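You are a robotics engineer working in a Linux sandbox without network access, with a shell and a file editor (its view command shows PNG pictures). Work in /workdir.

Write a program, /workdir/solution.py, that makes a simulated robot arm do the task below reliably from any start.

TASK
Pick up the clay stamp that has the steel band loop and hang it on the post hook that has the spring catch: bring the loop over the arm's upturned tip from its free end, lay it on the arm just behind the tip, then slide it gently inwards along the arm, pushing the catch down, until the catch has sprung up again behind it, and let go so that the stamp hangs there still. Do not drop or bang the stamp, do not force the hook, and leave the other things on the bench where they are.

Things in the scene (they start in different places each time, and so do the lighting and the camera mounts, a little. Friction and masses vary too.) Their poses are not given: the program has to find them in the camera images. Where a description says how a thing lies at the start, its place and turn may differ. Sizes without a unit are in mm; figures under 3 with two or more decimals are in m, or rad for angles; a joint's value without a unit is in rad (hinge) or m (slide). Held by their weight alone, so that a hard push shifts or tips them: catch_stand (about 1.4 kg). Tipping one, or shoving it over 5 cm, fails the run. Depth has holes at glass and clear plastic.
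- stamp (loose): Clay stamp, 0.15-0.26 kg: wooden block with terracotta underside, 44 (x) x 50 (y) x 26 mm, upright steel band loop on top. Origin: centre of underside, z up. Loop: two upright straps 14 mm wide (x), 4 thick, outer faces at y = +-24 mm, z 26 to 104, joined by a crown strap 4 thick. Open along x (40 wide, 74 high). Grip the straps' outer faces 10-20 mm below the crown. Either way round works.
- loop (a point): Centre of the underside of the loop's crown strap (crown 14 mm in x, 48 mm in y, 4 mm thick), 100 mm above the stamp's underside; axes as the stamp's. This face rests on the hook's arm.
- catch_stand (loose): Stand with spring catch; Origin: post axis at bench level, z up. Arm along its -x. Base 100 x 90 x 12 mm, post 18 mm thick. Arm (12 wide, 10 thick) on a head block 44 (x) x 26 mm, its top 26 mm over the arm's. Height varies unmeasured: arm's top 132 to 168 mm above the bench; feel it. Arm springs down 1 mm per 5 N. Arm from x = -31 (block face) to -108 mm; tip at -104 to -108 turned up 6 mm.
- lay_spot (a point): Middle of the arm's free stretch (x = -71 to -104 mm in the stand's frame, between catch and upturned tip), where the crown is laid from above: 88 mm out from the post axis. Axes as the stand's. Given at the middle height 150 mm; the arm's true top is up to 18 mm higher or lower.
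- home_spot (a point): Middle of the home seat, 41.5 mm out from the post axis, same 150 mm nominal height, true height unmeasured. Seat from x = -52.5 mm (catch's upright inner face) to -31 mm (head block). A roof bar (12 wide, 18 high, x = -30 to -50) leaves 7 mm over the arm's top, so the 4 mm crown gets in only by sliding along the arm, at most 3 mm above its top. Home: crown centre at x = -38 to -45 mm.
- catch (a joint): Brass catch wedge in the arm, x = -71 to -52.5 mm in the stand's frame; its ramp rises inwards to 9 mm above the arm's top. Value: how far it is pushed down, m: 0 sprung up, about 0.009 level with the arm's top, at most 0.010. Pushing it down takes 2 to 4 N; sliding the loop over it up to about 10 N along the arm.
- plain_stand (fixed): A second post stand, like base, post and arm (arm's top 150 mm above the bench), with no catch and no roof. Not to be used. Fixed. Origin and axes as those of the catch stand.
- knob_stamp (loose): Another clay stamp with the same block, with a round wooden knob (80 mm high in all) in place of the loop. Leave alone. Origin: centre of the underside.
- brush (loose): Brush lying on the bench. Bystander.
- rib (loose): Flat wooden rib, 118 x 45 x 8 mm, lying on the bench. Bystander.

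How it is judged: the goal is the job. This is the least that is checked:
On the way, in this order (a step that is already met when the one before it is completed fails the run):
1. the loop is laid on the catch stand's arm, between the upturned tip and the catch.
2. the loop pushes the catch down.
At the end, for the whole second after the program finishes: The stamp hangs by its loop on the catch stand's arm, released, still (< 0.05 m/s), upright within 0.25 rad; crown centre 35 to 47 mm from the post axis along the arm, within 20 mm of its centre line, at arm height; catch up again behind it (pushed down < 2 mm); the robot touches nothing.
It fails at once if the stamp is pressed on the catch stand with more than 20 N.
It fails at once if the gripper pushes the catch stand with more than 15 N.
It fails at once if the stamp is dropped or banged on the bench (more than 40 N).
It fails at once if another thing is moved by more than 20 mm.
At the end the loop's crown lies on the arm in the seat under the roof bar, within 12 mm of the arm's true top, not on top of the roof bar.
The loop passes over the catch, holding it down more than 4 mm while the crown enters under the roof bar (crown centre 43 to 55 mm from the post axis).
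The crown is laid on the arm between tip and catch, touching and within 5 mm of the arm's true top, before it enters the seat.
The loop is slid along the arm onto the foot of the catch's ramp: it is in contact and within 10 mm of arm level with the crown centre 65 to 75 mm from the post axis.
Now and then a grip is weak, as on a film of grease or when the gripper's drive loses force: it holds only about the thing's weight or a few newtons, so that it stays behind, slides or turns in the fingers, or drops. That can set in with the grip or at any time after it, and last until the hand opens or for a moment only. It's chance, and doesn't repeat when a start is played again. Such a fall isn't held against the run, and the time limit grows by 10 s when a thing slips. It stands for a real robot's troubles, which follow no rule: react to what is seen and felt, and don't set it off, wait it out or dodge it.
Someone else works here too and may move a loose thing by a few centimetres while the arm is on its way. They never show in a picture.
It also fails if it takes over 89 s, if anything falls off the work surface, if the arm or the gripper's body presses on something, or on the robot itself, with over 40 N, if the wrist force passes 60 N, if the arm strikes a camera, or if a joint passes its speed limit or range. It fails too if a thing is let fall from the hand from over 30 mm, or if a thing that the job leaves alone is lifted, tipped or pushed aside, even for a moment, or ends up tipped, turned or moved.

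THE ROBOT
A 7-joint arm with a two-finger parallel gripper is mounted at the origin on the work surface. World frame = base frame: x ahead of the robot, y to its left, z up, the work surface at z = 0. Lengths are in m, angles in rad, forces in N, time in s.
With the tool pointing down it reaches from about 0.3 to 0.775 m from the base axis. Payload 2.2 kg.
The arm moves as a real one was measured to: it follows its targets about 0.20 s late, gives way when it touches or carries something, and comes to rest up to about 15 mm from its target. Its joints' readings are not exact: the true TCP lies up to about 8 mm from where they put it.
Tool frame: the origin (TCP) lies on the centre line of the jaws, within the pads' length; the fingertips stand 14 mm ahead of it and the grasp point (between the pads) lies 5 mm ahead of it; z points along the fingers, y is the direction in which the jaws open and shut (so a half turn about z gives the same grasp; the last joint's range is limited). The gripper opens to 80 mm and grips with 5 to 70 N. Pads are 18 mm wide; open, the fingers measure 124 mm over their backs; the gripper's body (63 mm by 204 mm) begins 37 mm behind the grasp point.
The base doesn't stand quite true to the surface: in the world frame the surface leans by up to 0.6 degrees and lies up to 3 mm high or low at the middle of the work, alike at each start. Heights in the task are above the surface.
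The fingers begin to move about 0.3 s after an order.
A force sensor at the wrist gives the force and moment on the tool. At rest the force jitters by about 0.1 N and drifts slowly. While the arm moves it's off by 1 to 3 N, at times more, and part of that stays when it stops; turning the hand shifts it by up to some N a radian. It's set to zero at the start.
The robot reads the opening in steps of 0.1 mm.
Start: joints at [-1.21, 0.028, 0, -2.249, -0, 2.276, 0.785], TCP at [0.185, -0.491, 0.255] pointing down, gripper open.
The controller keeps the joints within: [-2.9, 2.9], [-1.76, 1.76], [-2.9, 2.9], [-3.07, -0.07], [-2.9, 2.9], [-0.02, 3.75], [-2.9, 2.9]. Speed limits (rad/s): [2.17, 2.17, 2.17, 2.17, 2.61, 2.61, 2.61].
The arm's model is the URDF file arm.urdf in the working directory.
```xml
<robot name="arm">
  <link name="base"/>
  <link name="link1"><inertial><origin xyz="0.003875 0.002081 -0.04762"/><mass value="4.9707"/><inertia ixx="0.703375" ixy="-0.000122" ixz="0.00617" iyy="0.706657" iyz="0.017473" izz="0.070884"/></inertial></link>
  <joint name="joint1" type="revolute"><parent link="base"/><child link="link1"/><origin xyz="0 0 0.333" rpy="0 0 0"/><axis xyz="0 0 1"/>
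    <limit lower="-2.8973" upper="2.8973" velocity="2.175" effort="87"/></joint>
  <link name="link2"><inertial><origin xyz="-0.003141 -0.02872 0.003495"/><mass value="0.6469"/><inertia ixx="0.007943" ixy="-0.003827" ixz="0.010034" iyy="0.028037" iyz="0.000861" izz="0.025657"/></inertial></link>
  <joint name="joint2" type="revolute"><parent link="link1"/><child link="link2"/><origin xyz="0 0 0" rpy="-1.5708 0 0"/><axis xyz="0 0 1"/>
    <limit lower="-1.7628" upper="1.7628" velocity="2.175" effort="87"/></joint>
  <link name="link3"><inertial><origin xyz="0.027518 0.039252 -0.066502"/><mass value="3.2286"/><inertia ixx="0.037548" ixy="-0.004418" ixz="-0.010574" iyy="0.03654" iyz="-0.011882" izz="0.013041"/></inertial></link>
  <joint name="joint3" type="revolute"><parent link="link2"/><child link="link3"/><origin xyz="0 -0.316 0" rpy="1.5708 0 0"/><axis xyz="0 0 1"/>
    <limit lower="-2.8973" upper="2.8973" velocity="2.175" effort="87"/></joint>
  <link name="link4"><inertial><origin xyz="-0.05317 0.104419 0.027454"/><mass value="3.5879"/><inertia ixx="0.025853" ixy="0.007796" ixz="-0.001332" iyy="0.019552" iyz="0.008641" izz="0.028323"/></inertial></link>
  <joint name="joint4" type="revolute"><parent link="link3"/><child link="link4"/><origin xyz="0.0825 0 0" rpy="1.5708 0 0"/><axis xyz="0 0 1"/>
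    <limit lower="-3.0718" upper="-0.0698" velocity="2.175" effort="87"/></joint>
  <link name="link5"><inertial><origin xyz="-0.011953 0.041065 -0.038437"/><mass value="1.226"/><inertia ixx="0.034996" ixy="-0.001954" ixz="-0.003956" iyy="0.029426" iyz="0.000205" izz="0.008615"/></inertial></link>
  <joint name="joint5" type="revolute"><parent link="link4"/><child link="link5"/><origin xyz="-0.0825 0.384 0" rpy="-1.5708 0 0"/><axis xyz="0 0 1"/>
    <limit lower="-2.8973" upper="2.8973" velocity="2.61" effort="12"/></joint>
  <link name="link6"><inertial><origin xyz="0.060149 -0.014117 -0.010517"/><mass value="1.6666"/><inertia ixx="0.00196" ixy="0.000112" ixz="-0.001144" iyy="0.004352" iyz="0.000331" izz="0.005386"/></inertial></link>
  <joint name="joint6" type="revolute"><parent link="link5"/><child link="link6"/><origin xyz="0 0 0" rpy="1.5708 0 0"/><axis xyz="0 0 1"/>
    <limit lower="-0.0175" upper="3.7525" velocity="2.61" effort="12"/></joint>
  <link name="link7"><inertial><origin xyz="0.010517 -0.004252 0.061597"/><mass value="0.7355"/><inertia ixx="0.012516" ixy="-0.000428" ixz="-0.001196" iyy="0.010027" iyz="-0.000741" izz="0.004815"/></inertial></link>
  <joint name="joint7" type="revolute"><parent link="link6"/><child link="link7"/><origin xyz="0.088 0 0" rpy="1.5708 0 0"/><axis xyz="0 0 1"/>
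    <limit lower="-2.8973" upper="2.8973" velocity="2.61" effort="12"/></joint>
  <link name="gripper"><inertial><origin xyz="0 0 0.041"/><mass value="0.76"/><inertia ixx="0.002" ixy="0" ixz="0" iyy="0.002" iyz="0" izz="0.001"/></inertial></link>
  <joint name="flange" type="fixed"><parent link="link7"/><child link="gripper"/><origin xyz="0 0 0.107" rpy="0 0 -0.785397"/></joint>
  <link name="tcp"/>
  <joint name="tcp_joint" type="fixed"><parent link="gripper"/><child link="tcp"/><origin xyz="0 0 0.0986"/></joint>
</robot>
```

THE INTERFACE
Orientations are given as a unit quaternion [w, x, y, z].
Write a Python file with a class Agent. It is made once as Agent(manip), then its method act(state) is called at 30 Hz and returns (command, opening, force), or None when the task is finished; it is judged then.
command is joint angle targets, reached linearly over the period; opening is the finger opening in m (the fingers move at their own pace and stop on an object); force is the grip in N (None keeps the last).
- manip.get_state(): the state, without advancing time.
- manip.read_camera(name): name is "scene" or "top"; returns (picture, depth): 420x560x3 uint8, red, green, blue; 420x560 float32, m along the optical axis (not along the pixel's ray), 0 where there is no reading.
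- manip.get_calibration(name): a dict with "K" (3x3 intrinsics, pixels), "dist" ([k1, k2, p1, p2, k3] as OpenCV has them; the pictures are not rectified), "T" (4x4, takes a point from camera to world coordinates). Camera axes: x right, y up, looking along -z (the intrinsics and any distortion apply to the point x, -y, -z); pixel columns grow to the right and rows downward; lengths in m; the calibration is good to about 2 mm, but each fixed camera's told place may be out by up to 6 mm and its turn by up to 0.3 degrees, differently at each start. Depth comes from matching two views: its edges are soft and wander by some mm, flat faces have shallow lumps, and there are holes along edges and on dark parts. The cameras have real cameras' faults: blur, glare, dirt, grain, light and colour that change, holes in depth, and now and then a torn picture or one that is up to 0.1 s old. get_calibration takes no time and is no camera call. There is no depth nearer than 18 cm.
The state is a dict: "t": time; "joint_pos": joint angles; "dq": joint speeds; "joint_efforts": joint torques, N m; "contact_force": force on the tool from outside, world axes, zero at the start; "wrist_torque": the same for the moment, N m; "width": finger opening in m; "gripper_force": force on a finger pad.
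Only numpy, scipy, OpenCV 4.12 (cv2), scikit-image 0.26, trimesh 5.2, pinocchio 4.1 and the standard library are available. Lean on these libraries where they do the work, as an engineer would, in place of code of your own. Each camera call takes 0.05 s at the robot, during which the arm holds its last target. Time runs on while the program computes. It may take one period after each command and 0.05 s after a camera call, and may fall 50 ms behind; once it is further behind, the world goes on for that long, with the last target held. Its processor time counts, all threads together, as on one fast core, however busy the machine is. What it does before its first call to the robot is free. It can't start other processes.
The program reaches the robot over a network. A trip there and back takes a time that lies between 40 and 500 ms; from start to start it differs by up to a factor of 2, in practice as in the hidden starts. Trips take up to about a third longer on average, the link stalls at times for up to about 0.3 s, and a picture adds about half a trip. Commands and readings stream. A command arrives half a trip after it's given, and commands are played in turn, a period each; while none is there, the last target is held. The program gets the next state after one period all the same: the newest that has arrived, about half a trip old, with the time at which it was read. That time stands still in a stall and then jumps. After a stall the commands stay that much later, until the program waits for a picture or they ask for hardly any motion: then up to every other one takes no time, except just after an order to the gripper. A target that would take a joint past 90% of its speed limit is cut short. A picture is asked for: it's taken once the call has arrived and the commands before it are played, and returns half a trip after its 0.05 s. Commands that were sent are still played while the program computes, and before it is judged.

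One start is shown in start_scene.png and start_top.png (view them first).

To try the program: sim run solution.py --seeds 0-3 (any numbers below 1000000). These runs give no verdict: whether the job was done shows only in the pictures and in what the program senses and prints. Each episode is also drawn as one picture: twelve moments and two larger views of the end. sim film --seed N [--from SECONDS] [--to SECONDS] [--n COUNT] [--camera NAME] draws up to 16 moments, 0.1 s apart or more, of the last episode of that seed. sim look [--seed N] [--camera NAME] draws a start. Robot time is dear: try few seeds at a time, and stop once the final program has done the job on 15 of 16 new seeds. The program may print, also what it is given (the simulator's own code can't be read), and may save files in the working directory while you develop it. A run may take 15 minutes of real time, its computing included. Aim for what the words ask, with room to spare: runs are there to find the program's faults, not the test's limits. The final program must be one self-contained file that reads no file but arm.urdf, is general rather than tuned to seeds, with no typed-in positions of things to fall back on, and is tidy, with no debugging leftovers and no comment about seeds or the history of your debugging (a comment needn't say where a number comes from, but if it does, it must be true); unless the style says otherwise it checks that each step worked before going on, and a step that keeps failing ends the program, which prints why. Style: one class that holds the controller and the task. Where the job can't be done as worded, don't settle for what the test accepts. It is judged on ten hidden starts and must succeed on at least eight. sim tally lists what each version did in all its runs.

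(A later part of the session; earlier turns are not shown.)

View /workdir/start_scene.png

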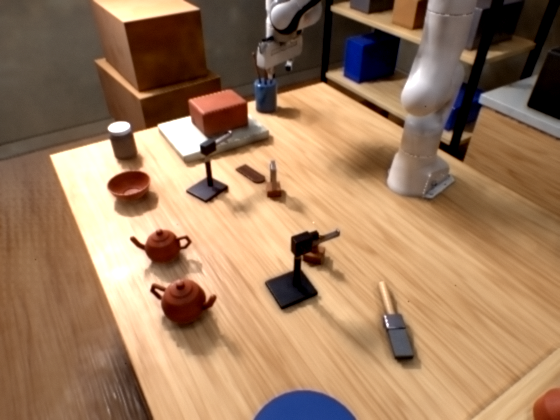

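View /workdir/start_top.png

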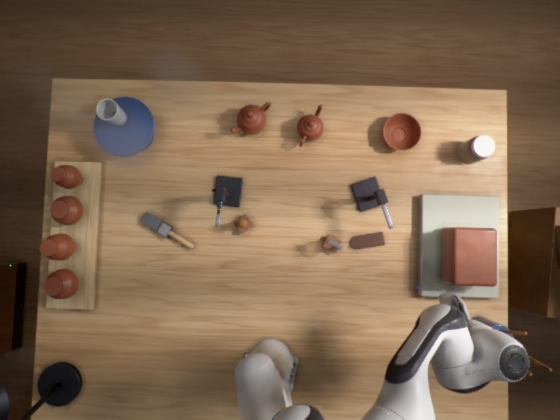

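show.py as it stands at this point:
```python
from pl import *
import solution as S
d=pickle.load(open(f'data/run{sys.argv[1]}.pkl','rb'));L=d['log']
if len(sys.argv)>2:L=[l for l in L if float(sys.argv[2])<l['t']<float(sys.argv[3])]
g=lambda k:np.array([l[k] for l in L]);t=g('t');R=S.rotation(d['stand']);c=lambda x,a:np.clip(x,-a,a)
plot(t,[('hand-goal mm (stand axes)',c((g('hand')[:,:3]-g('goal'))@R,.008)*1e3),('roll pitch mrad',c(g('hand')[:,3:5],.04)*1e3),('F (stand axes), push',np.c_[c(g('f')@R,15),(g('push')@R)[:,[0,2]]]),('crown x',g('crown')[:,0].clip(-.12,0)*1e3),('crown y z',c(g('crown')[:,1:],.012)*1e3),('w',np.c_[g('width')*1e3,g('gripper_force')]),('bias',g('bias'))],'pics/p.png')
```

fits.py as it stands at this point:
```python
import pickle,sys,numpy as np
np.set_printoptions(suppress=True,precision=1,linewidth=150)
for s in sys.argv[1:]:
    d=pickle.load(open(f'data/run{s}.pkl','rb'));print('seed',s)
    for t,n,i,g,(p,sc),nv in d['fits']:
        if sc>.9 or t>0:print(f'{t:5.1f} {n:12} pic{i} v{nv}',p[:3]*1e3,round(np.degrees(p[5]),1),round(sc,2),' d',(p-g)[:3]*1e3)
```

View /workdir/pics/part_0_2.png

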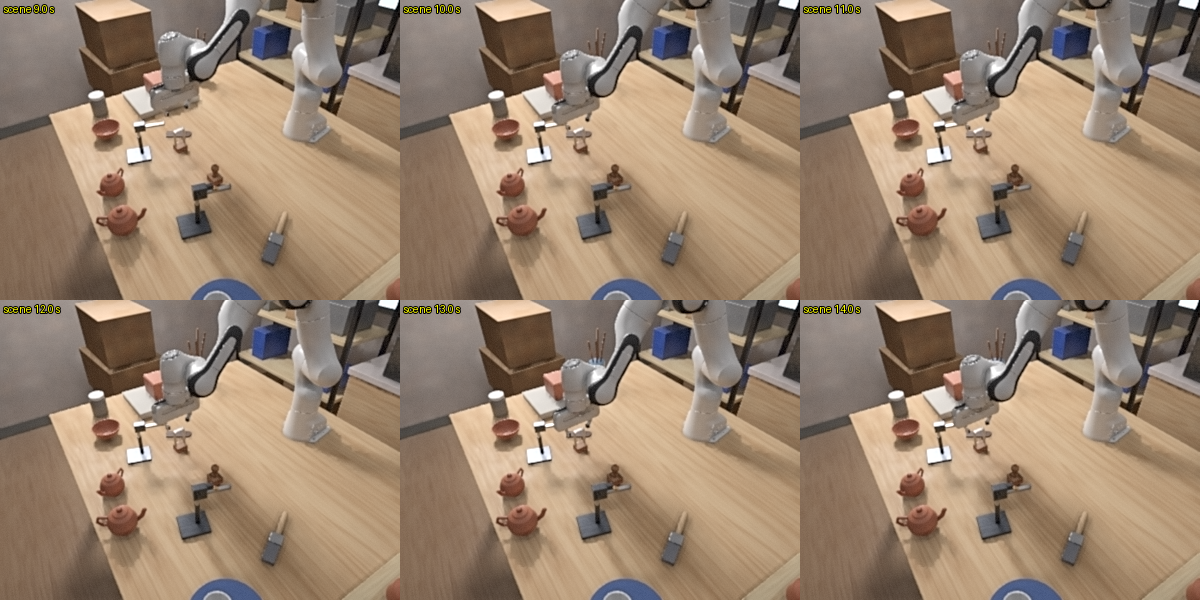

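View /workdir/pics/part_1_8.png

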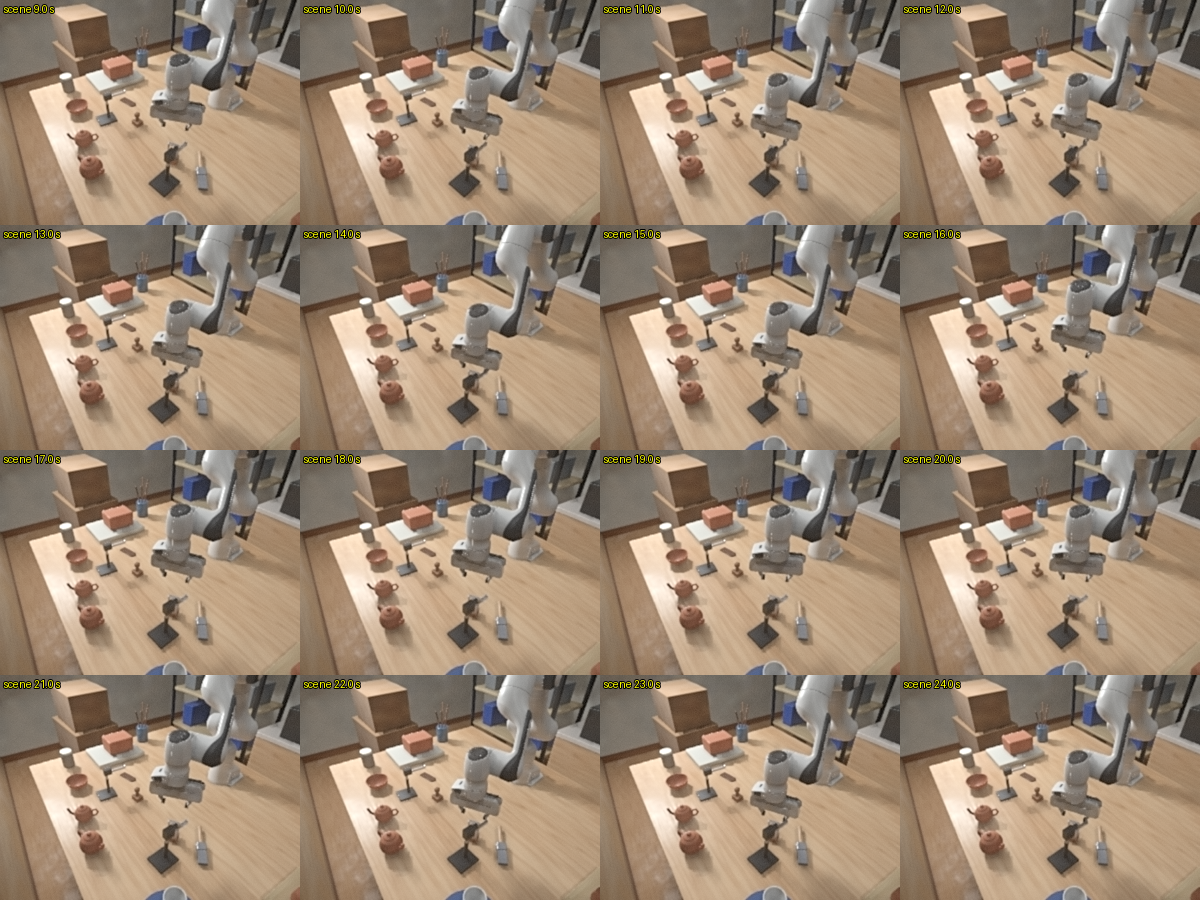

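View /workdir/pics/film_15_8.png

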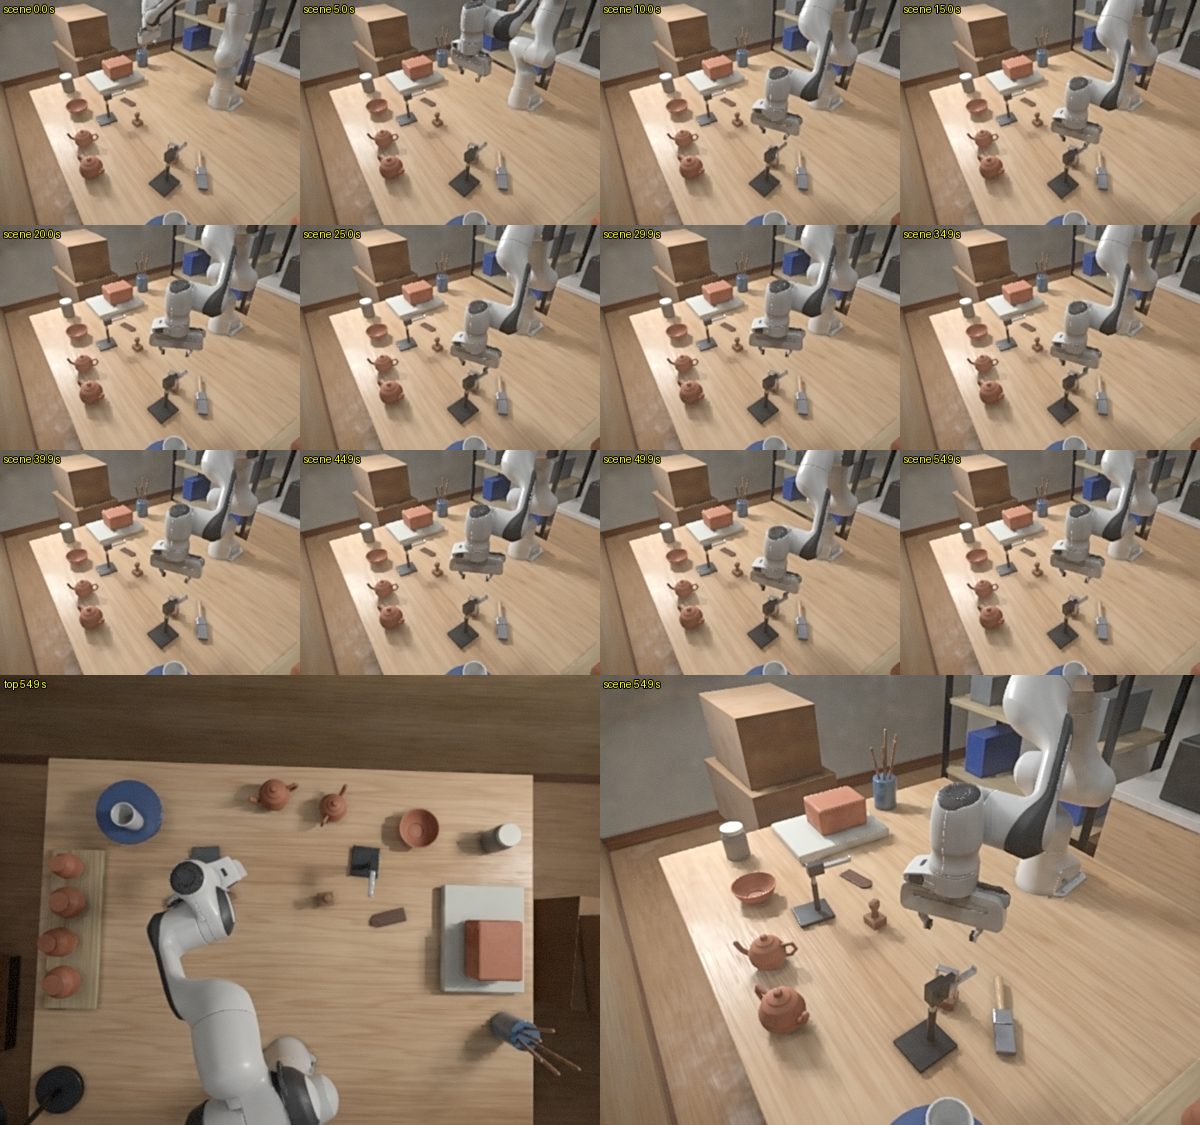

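```bash
cd /workdir; for s in $(seq 10 39); do sim look --seed $s --camera top; done > looks.txt; head -3 looks.txt; python - <<'E'
import re,cv2,numpy as np
f=re.findall(r'/\S+\.png',open('looks.txt').read());ims=[]
for i,x in enumerate(f):
    im=cv2.imread(x);k=im.shape[1]/560
    c=cv2.resize(im[int(150*k):int(290*k),int(140*k):int(420*k)],(630,315),interpolation=cv2.INTER_CUBIC);cv2.putText(c,str(i+10),(5,25),0,.8,(0,0,255),2);ims.append(c)
for j in(0,1):cv2.imwrite(f'pics/lay{j}.png',np.vstack([np.hstack(ims[i:i+3]) for i in range(15*j,15*j+15,3)]))
E
```

View /workdir/pics/lay0.png

View /workdir/pics/lay1.png

```text
picture: /workdir/pics/look_1.png
picture: /workdir/pics/look_2.png
picture: /workdir/pics/look_3.png
```

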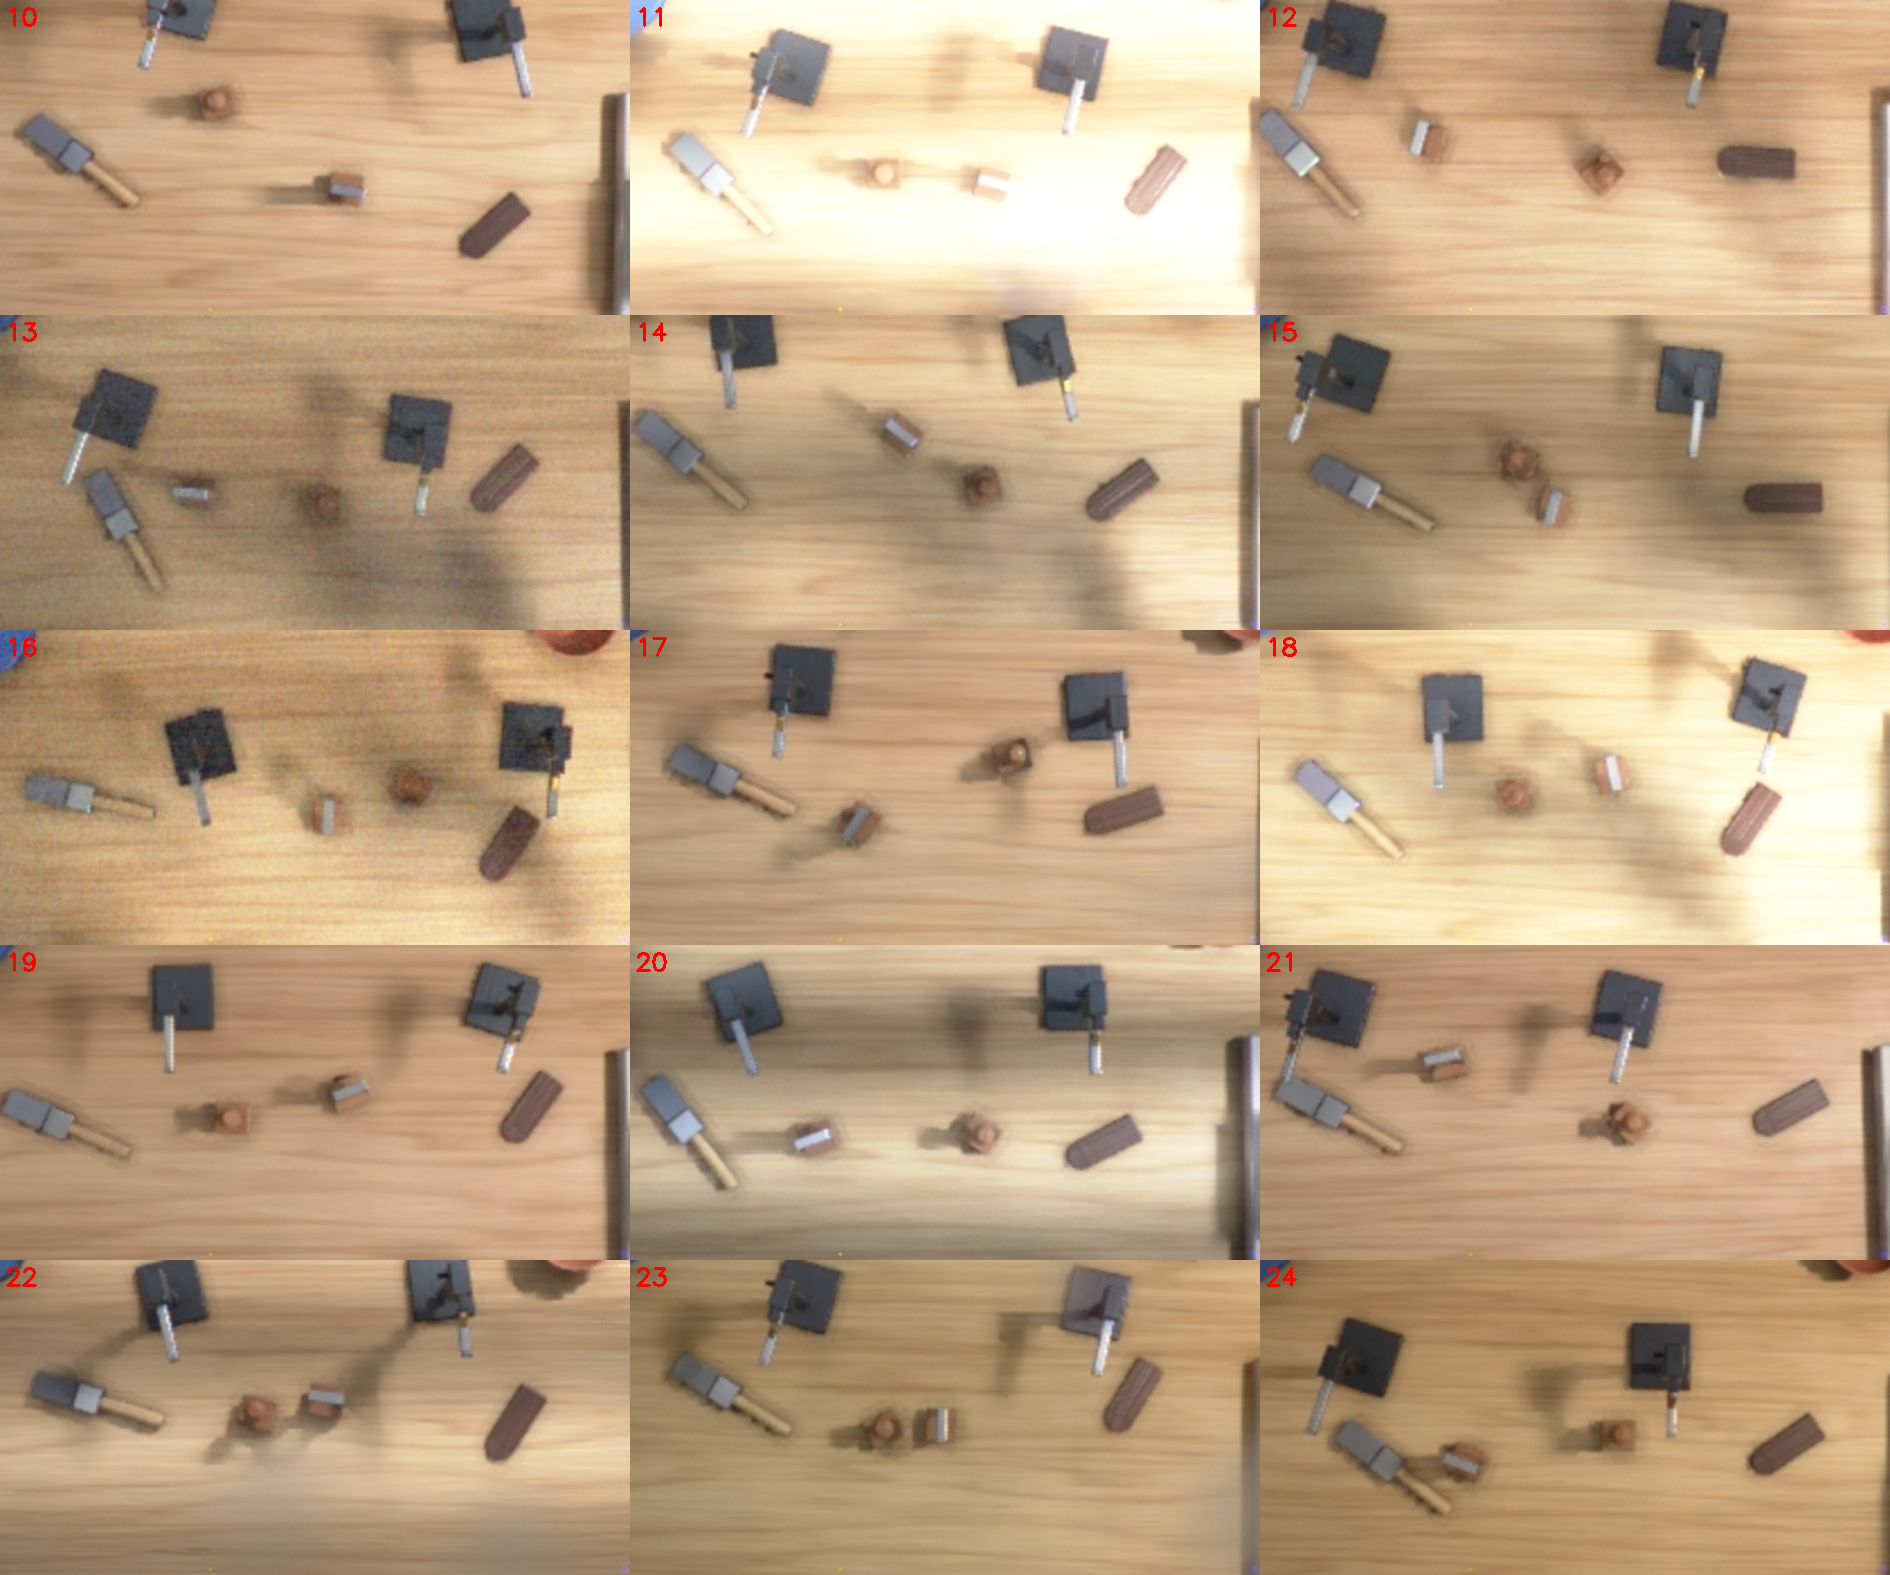

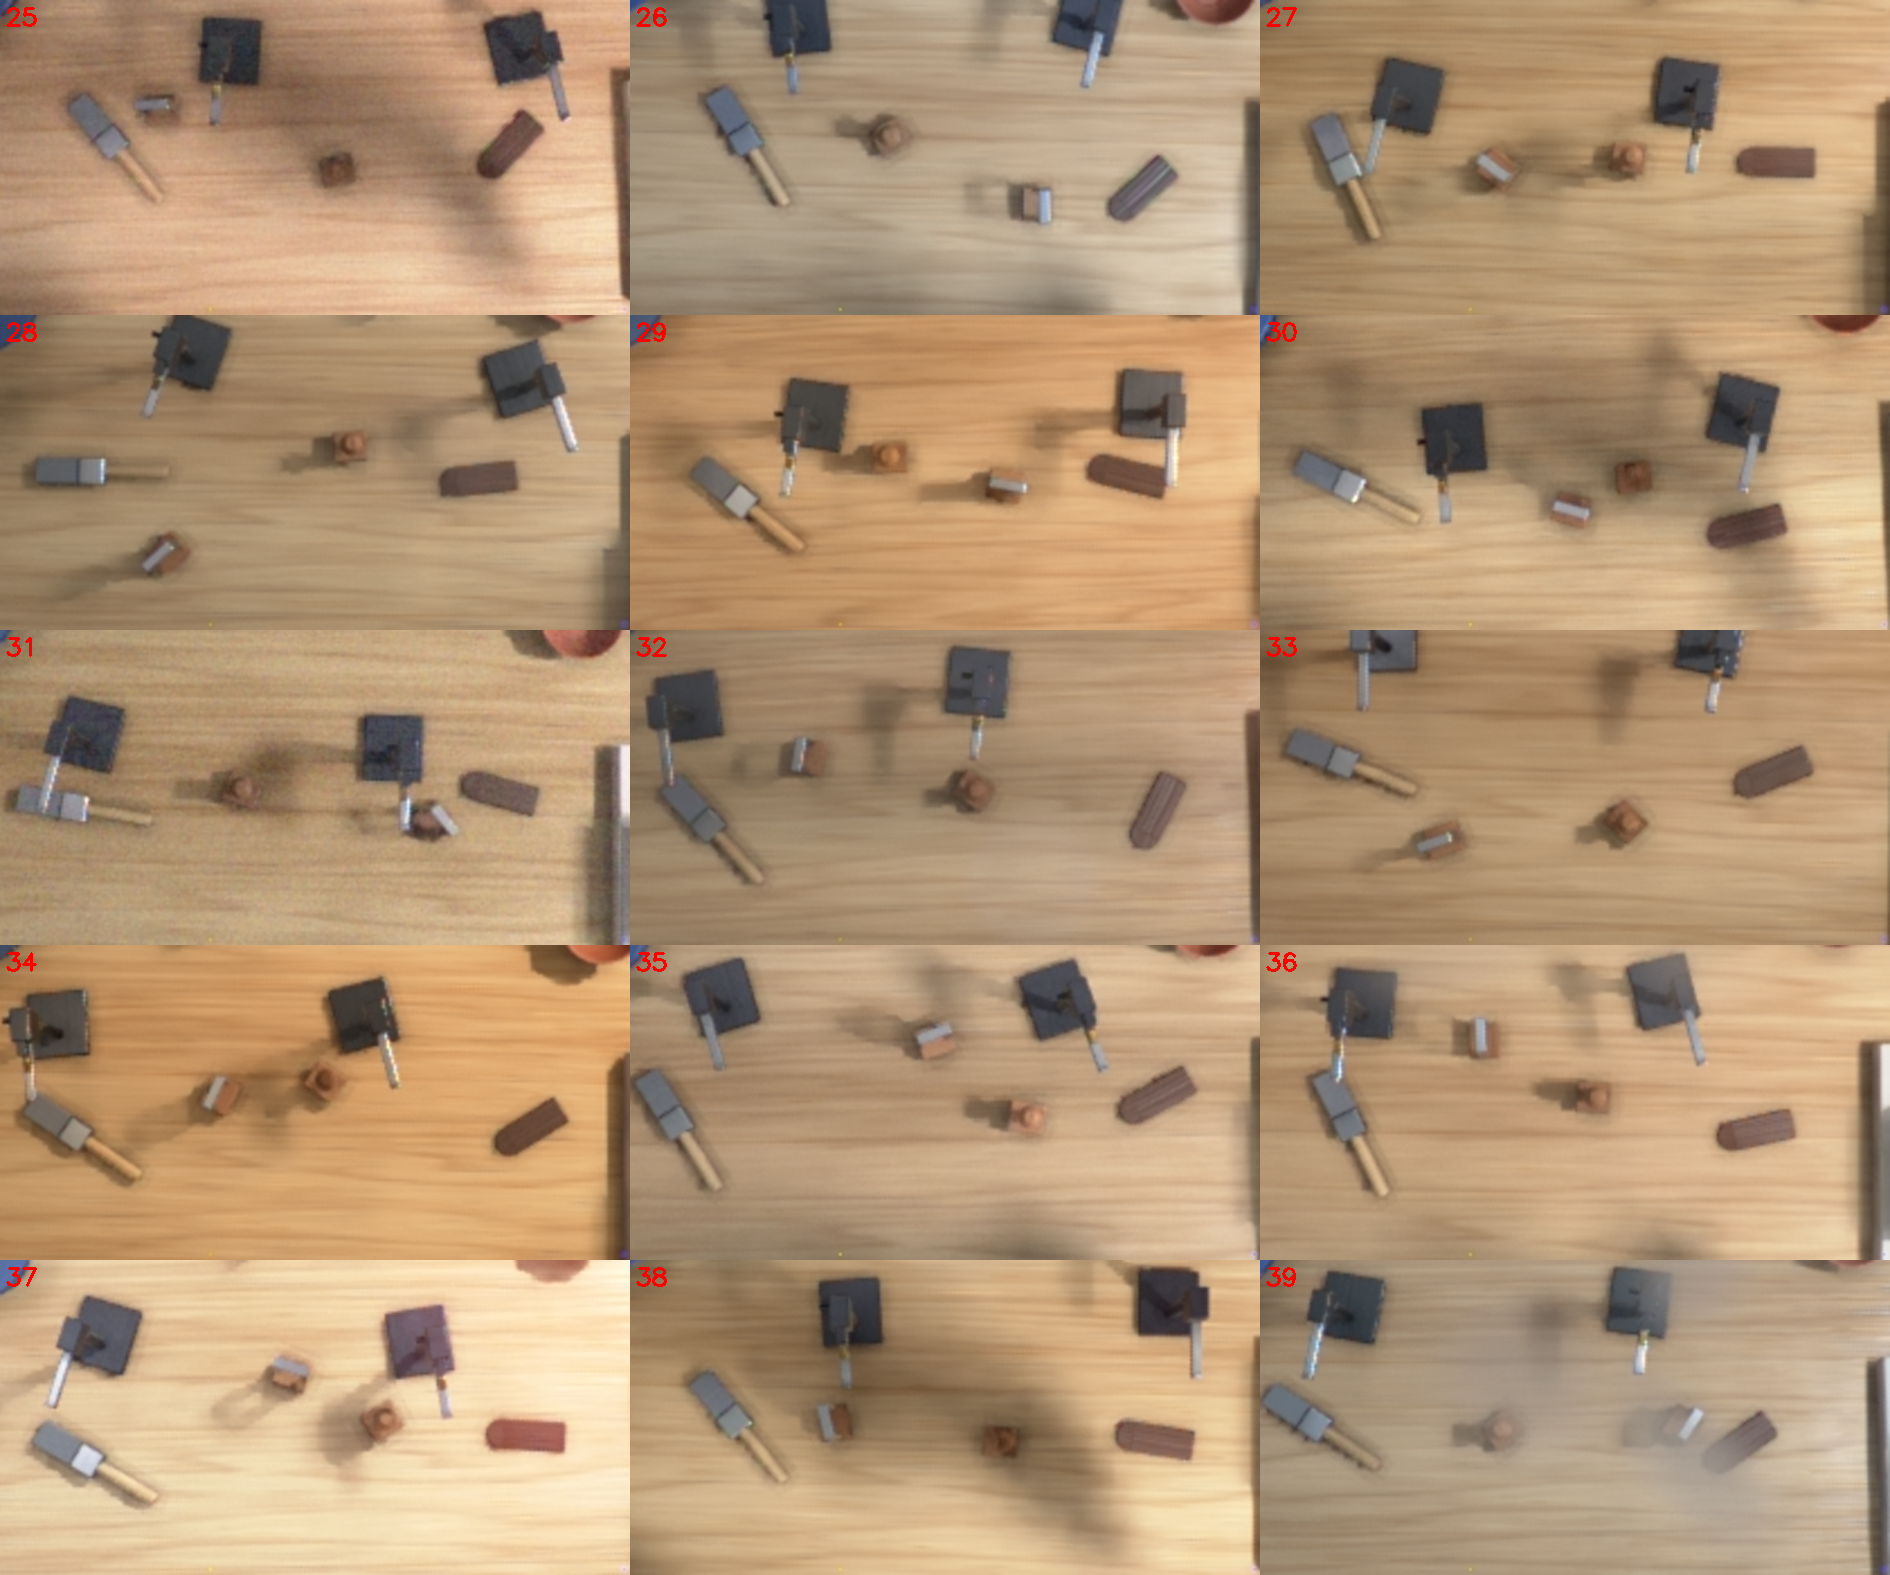

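```bash
cd /workdir; python show.py 9 14 26; mv pics/p.png pics/p2.png; python show.py 4 31 53; python fits.py 5 | tail -22; python fits.py 4 9 | grep -E "seed|STAMP|FING"
```

View /workdir/pics/p.png

View /workdir/pics/p2.png

```text
  0.0 PLAIN_STAND  pic1 v1 [663.7 191.9   0. ] -18.4 1.74  d [-0.1 -0.9  0. ]
  0.0 CATCH_STAND  pic1 v1 [ 623.6 -300.    18. ] -9.1 1.81  d [-6.9 -1.7  0. ]
  0.0 CATCH_STAND  pic1 v1 [ 630.1 -302.9   17.4] -9.5 2.2  d [ 6.5 -2.9 -0.6]
  0.0 PLAIN_STAND  pic1 v1 [ 630.2 -303.6    0. ] -9.2 2.01  d [ 0.1 -0.7  0. ]
  0.0 CATCH_STAND  pic1 v1 [ 623.7 -300.    17.4] -9.1 1.8  d [ 0.1 -0.   0. ]
  0.0 PLAIN_STAND  pic1 v1 [ 624.3 -302.9    0. ] -8.0 1.59  d [ 0.7 -2.9  0. ]
  0.0 CATCH_STAND  pic1 v2 [ 628.8 -303.3   12.8] -9.1 1.98  d [-1.3 -0.4 -4.5]
  0.0 STAMP        pic1 v2 [559.8   9.8   0. ] -38.0 1.61  d [-1.8  0.5  0. ]
  6.6 FINGERTIPS   pic2 v1 [558.8  12.1 220.8] 61.7 2.01  d [-1.6  2.5  0. ]
  6.6 STAMP        pic2 v1 [559.3   9.7   0. ] -37.2 2.33  d [-0.5 -0.2  0. ]
  6.6 STAMP        pic2 v1 [559.3   9.7   0. ] -37.2 2.33  d [-0.5 -0.2  0. ]
 11.5 STAMP        pic3 v1 [560.1  10.4   0. ] -36.8 1.99  d [0.3 0.5 0. ]
 11.5 STAMP        pic3 v1 [560.1  10.4   0. ] -36.8 1.99  d [0.3 0.5 0. ]
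 25.6 CATCH_STAND  pic4 v1 [ 629.6 -304.    12.8] -9.3 2.21  d [ 0.8 -0.7  0. ]
 25.6 CATCH_STAND  pic4 v1 [ 629.6 -304.    12.8] -9.3 2.21  d [ 0.8 -0.7  0. ]
 25.6 STAMP        pic4 v1 [ 457.9 -272.4  106. ] -9.1 1.99  d [1.5 3.7 0. ]
 30.8 CATCH_STAND  pic5 v1 [ 629.9 -304.2   12.8] -9.0 2.18  d [ 1.2 -0.9  0. ]
 30.8 CATCH_STAND  pic5 v1 [ 629.9 -304.2   12.8] -9.0 2.18  d [ 1.2 -0.9  0. ]
 30.8 STAMP        pic5 v1 [ 542.9 -287.2   85.2] -9.0 1.98  d [0.6 1.7 0. ]
 45.0 CATCH_STAND  pic6 v1 [ 629.6 -302.4   12.8] -9.3 2.11  d [0.8 0.9 0. ]
 45.0 CATCH_STAND  pic6 v1 [ 629.6 -302.4   12.8] -9.3 2.11  d [0.8 0.9 0. ]
 45.0 STAMP        pic6 v1 [ 587.4 -303.5   62.8] -10.8 1.95  d [ 27.7 -11.3   0. ]
seed 4
  0.0 STAMP        pic1 v2 [481.9  -2.3   0. ] 179.7 1.76  d [-3.   3.4  0. ]
  6.2 FINGERTIPS   pic2 v1 [477.4   5.4 220.4] 57.9 1.88  d [-4.6  7.9  0. ]
  6.2 STAMP        pic2 v1 [480.6  -3.2   0. ] 179.8 1.93  d [-1.3 -0.8  0. ]
  6.2 STAMP        pic2 v1 [480.6  -3.2   0. ] 179.8 1.93  d [-1.3 -0.8  0. ]
 11.0 STAMP        pic3 v1 [482.5  -1.5   0. ] 179.4 1.98  d [0.6 0.9 0. ]
 11.0 STAMP        pic3 v1 [482.5  -1.5   0. ] 179.4 1.98  d [0.6 0.9 0. ]
 23.8 STAMP        pic4 v1 [422.1 179.7 104.4] -15.8 2.1  d [-1.4 -1.1  0. ]
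 29.1 STAMP        pic5 v1 [507.9 156.2  72.4] -16.3 1.78  d [-0.5  1.2  0. ]
 38.9 STAMP        pic6 v1 [516.6 151.8  49.8] -18.2 1.64  d [-8.3  1.7  0. ]
 54.8 STAMP        pic7 v1 [553.9 141.1  49.8] -14.6 1.61  d [28.9 -9.   0. ]
seed 9
  0.0 STAMP        pic1 v2 [ 571.9 -176.6    0. ] -10.7 1.63  d [-1.8  3.2  0. ]
  5.6 FINGERTIPS   pic2 v1 [ 565.  -171.7  221.3] -111.7 1.45  d [-7.2  5.5  0. ]
  5.6 STAMP        pic2 v1 [ 572.7 -175.8    0. ] -9.8 1.96  d [0.8 0.8 0. ]
  5.6 STAMP        pic2 v1 [ 572.7 -175.8    0. ] -9.8 1.96  d [0.8 0.8 0. ]
 10.6 STAMP        pic3 v1 [ 565.5 -158.8    0. ] -11.9 1.36  d [-6.4 17.8  0. ]
 10.6 STAMP        pic3 v1 [ 553.8 -185.8    0. ] -9.6 1.79  d [-18.   -9.2   0. ]
 23.3 STAMP        pic4 v1 [ 638.5 -266.3   48.9] -10.5 0.76  d [ 28.1 -35.5   0. ]
 23.3 STAMP        pic4 v1 [ 555.9 -181.2    0. ] -11.1 1.85  d [0.4 4.8 0. ]
 23.3 STAMP        pic4 v1 [ 555.9 -181.2    0. ] -11.1 1.85  d [0.4 4.8 0. ]
 27.2 STAMP        pic5 v1 [ 555.5 -180.1    0. ] -12.8 1.81  d [-0.3  1.1  0. ]
 27.2 STAMP        pic5 v1 [ 555.5 -180.1    0. ] -12.8 1.81  d [-0.3  1.1  0. ]
 32.3 STAMP        pic6 v1 [ 556.1 -181.1    0. ] -12.1 1.82  d [0.2 0.1 0. ]
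 32.3 STAMP        pic6 v1 [ 556.1 -181.1    0. ] -12.1 1.82  d [0.2 0.1 0. ]
 41.0 STAMP        pic7 v1 [ 509.2 -252.6  105. ] 10.8 2.13  d [ 1.2 -0.9  0. ]
 46.5 STAMP        pic8 v1 [ 594.  -231.    94.5] 11.2 2.13  d [0.3 2.4 0. ]
 65.4 STAMP        pic9 v1 [ 640.8 -222.5   48.9] 12.0 2.35  d [30.3  8.3  0. ]
```

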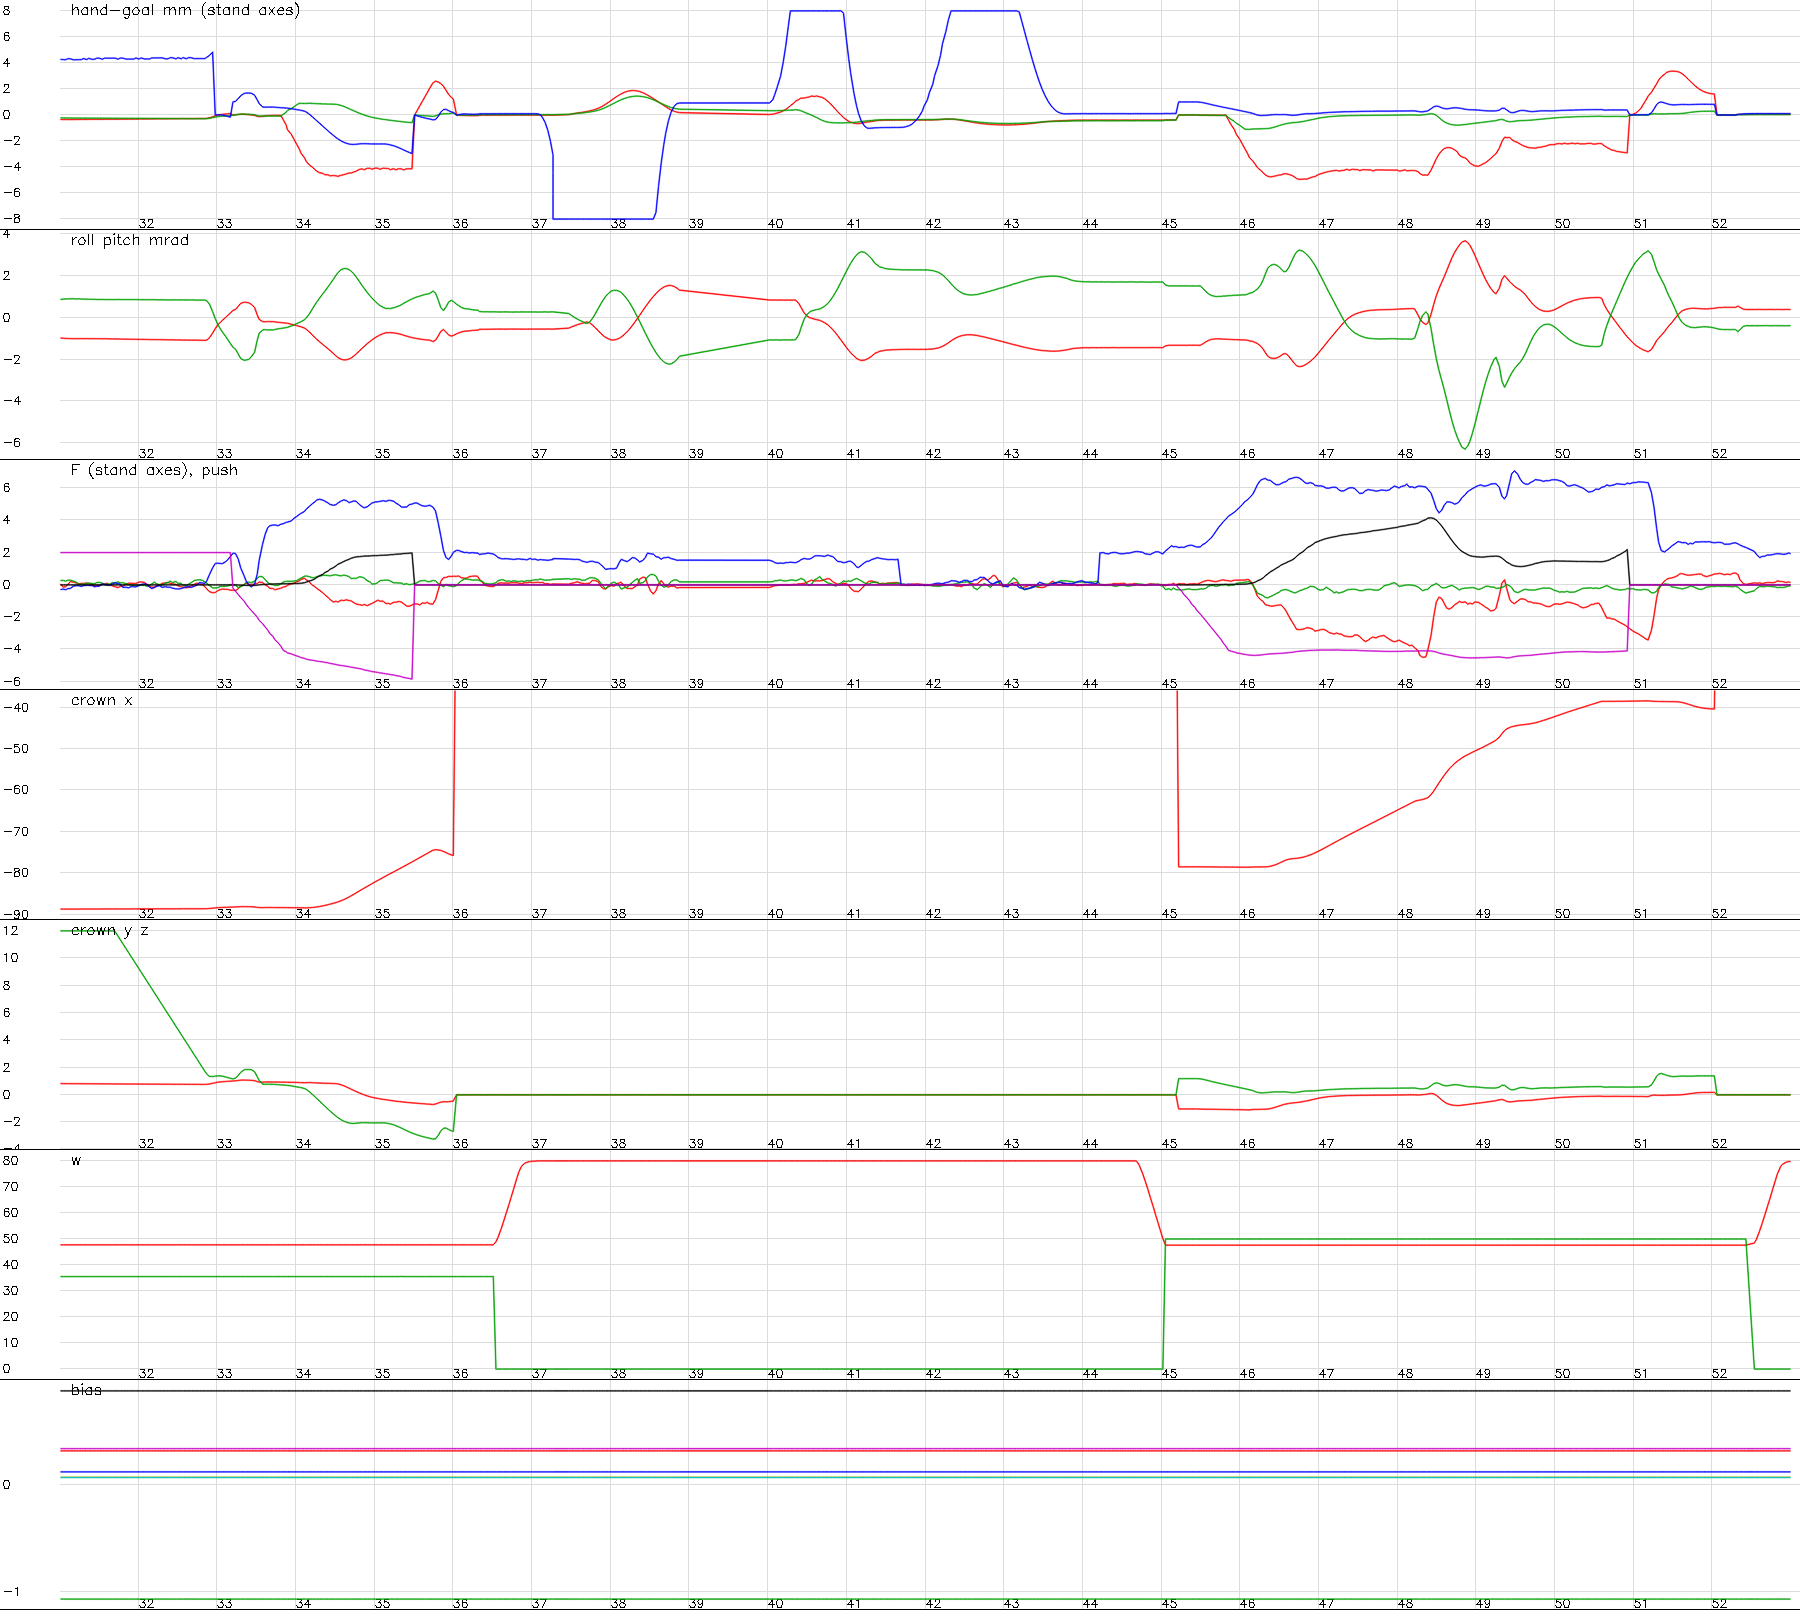

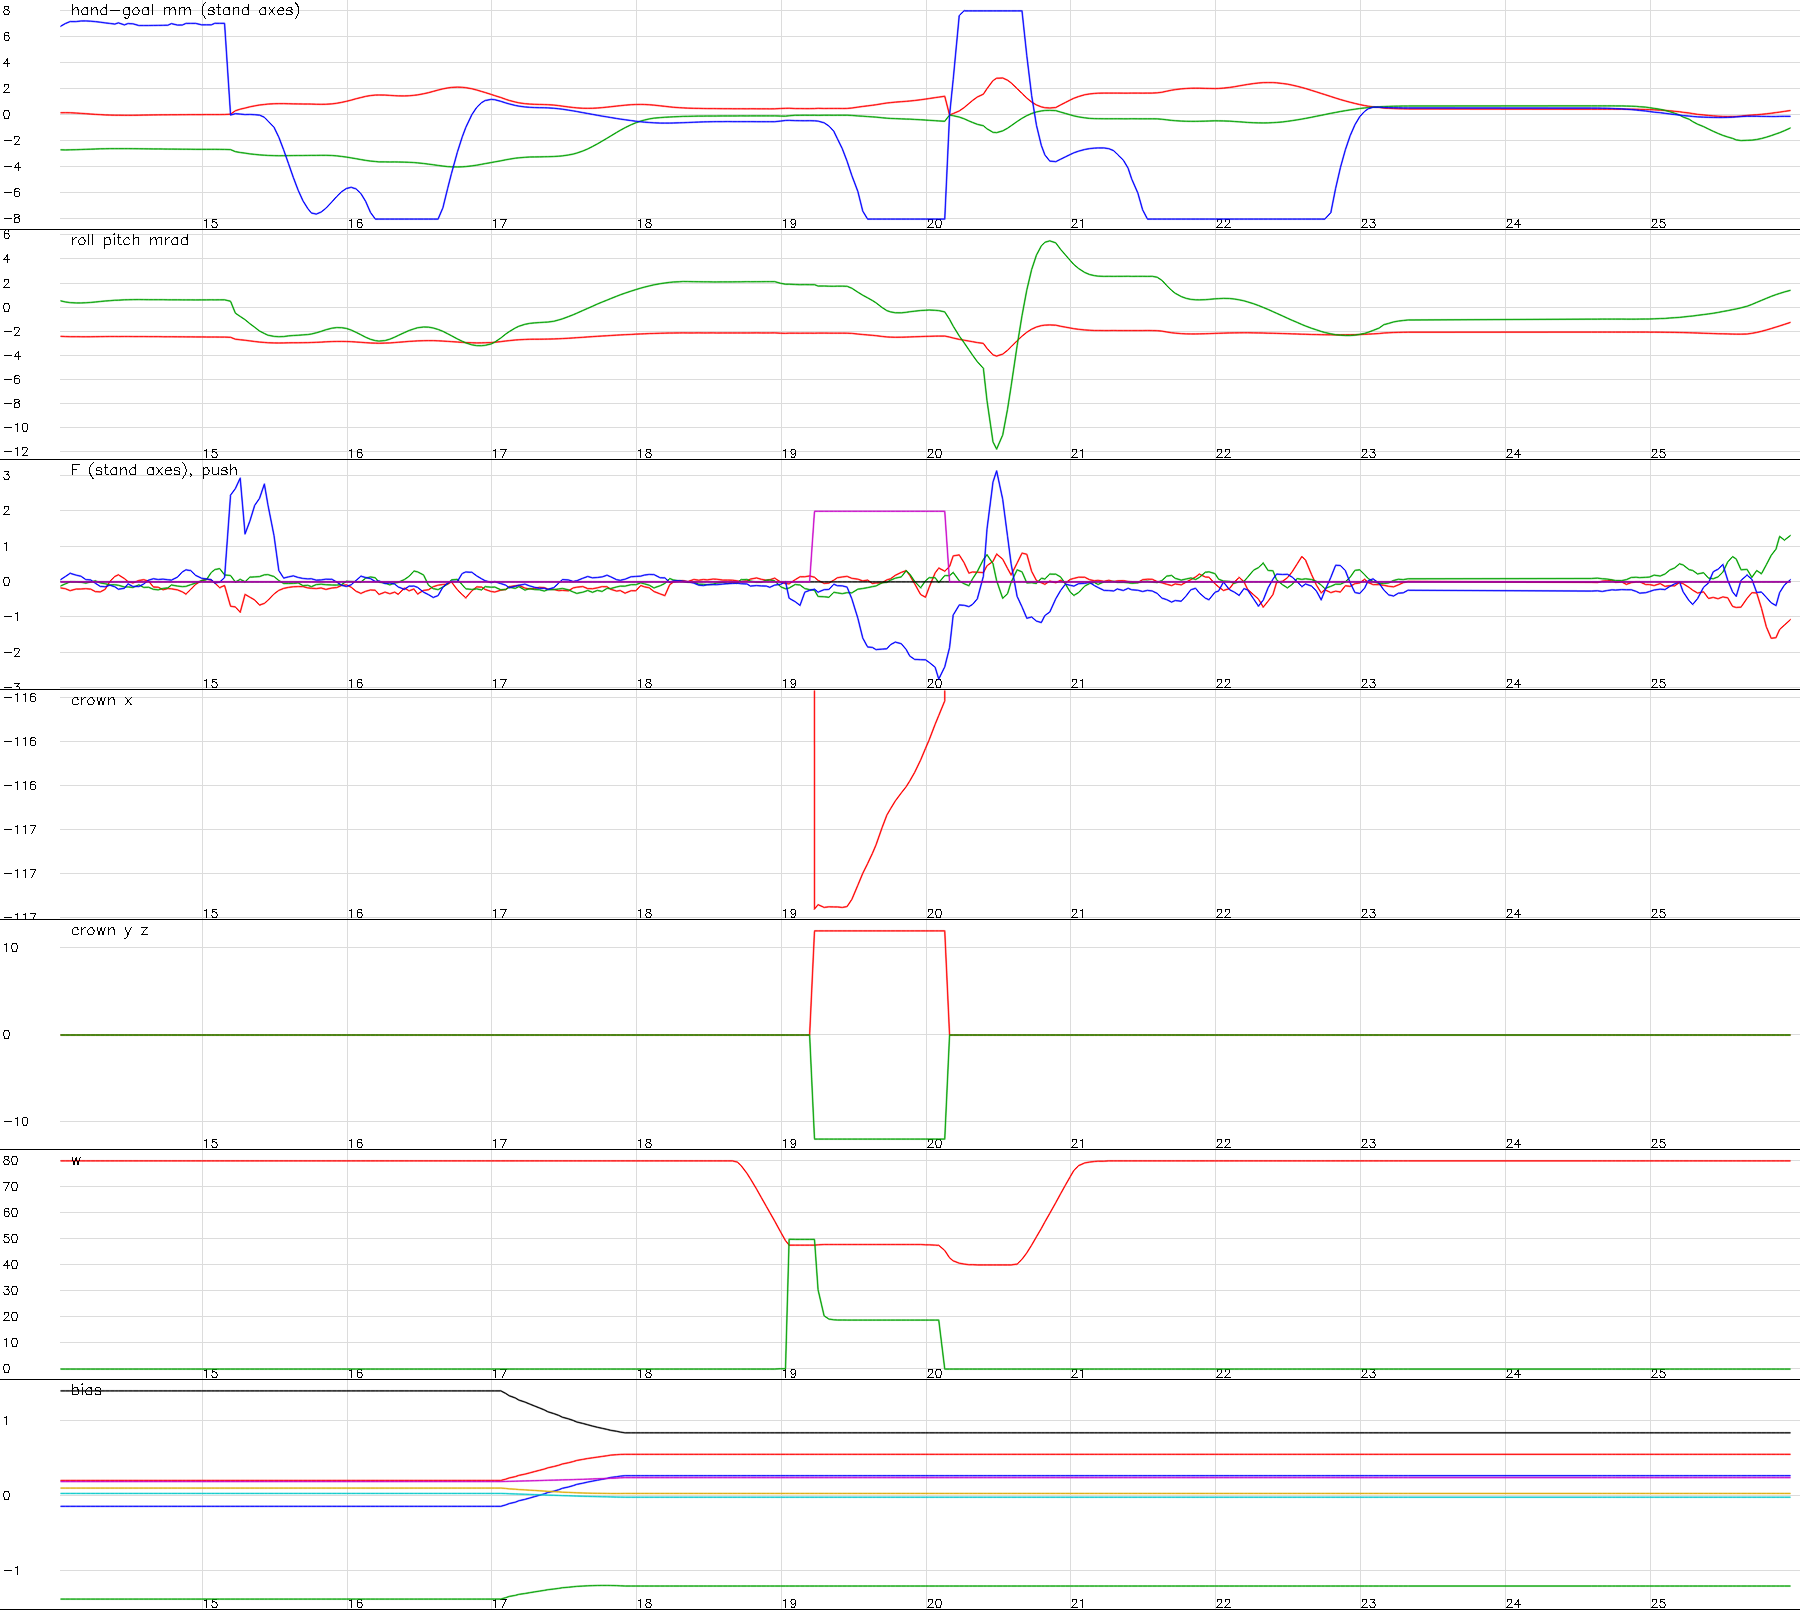

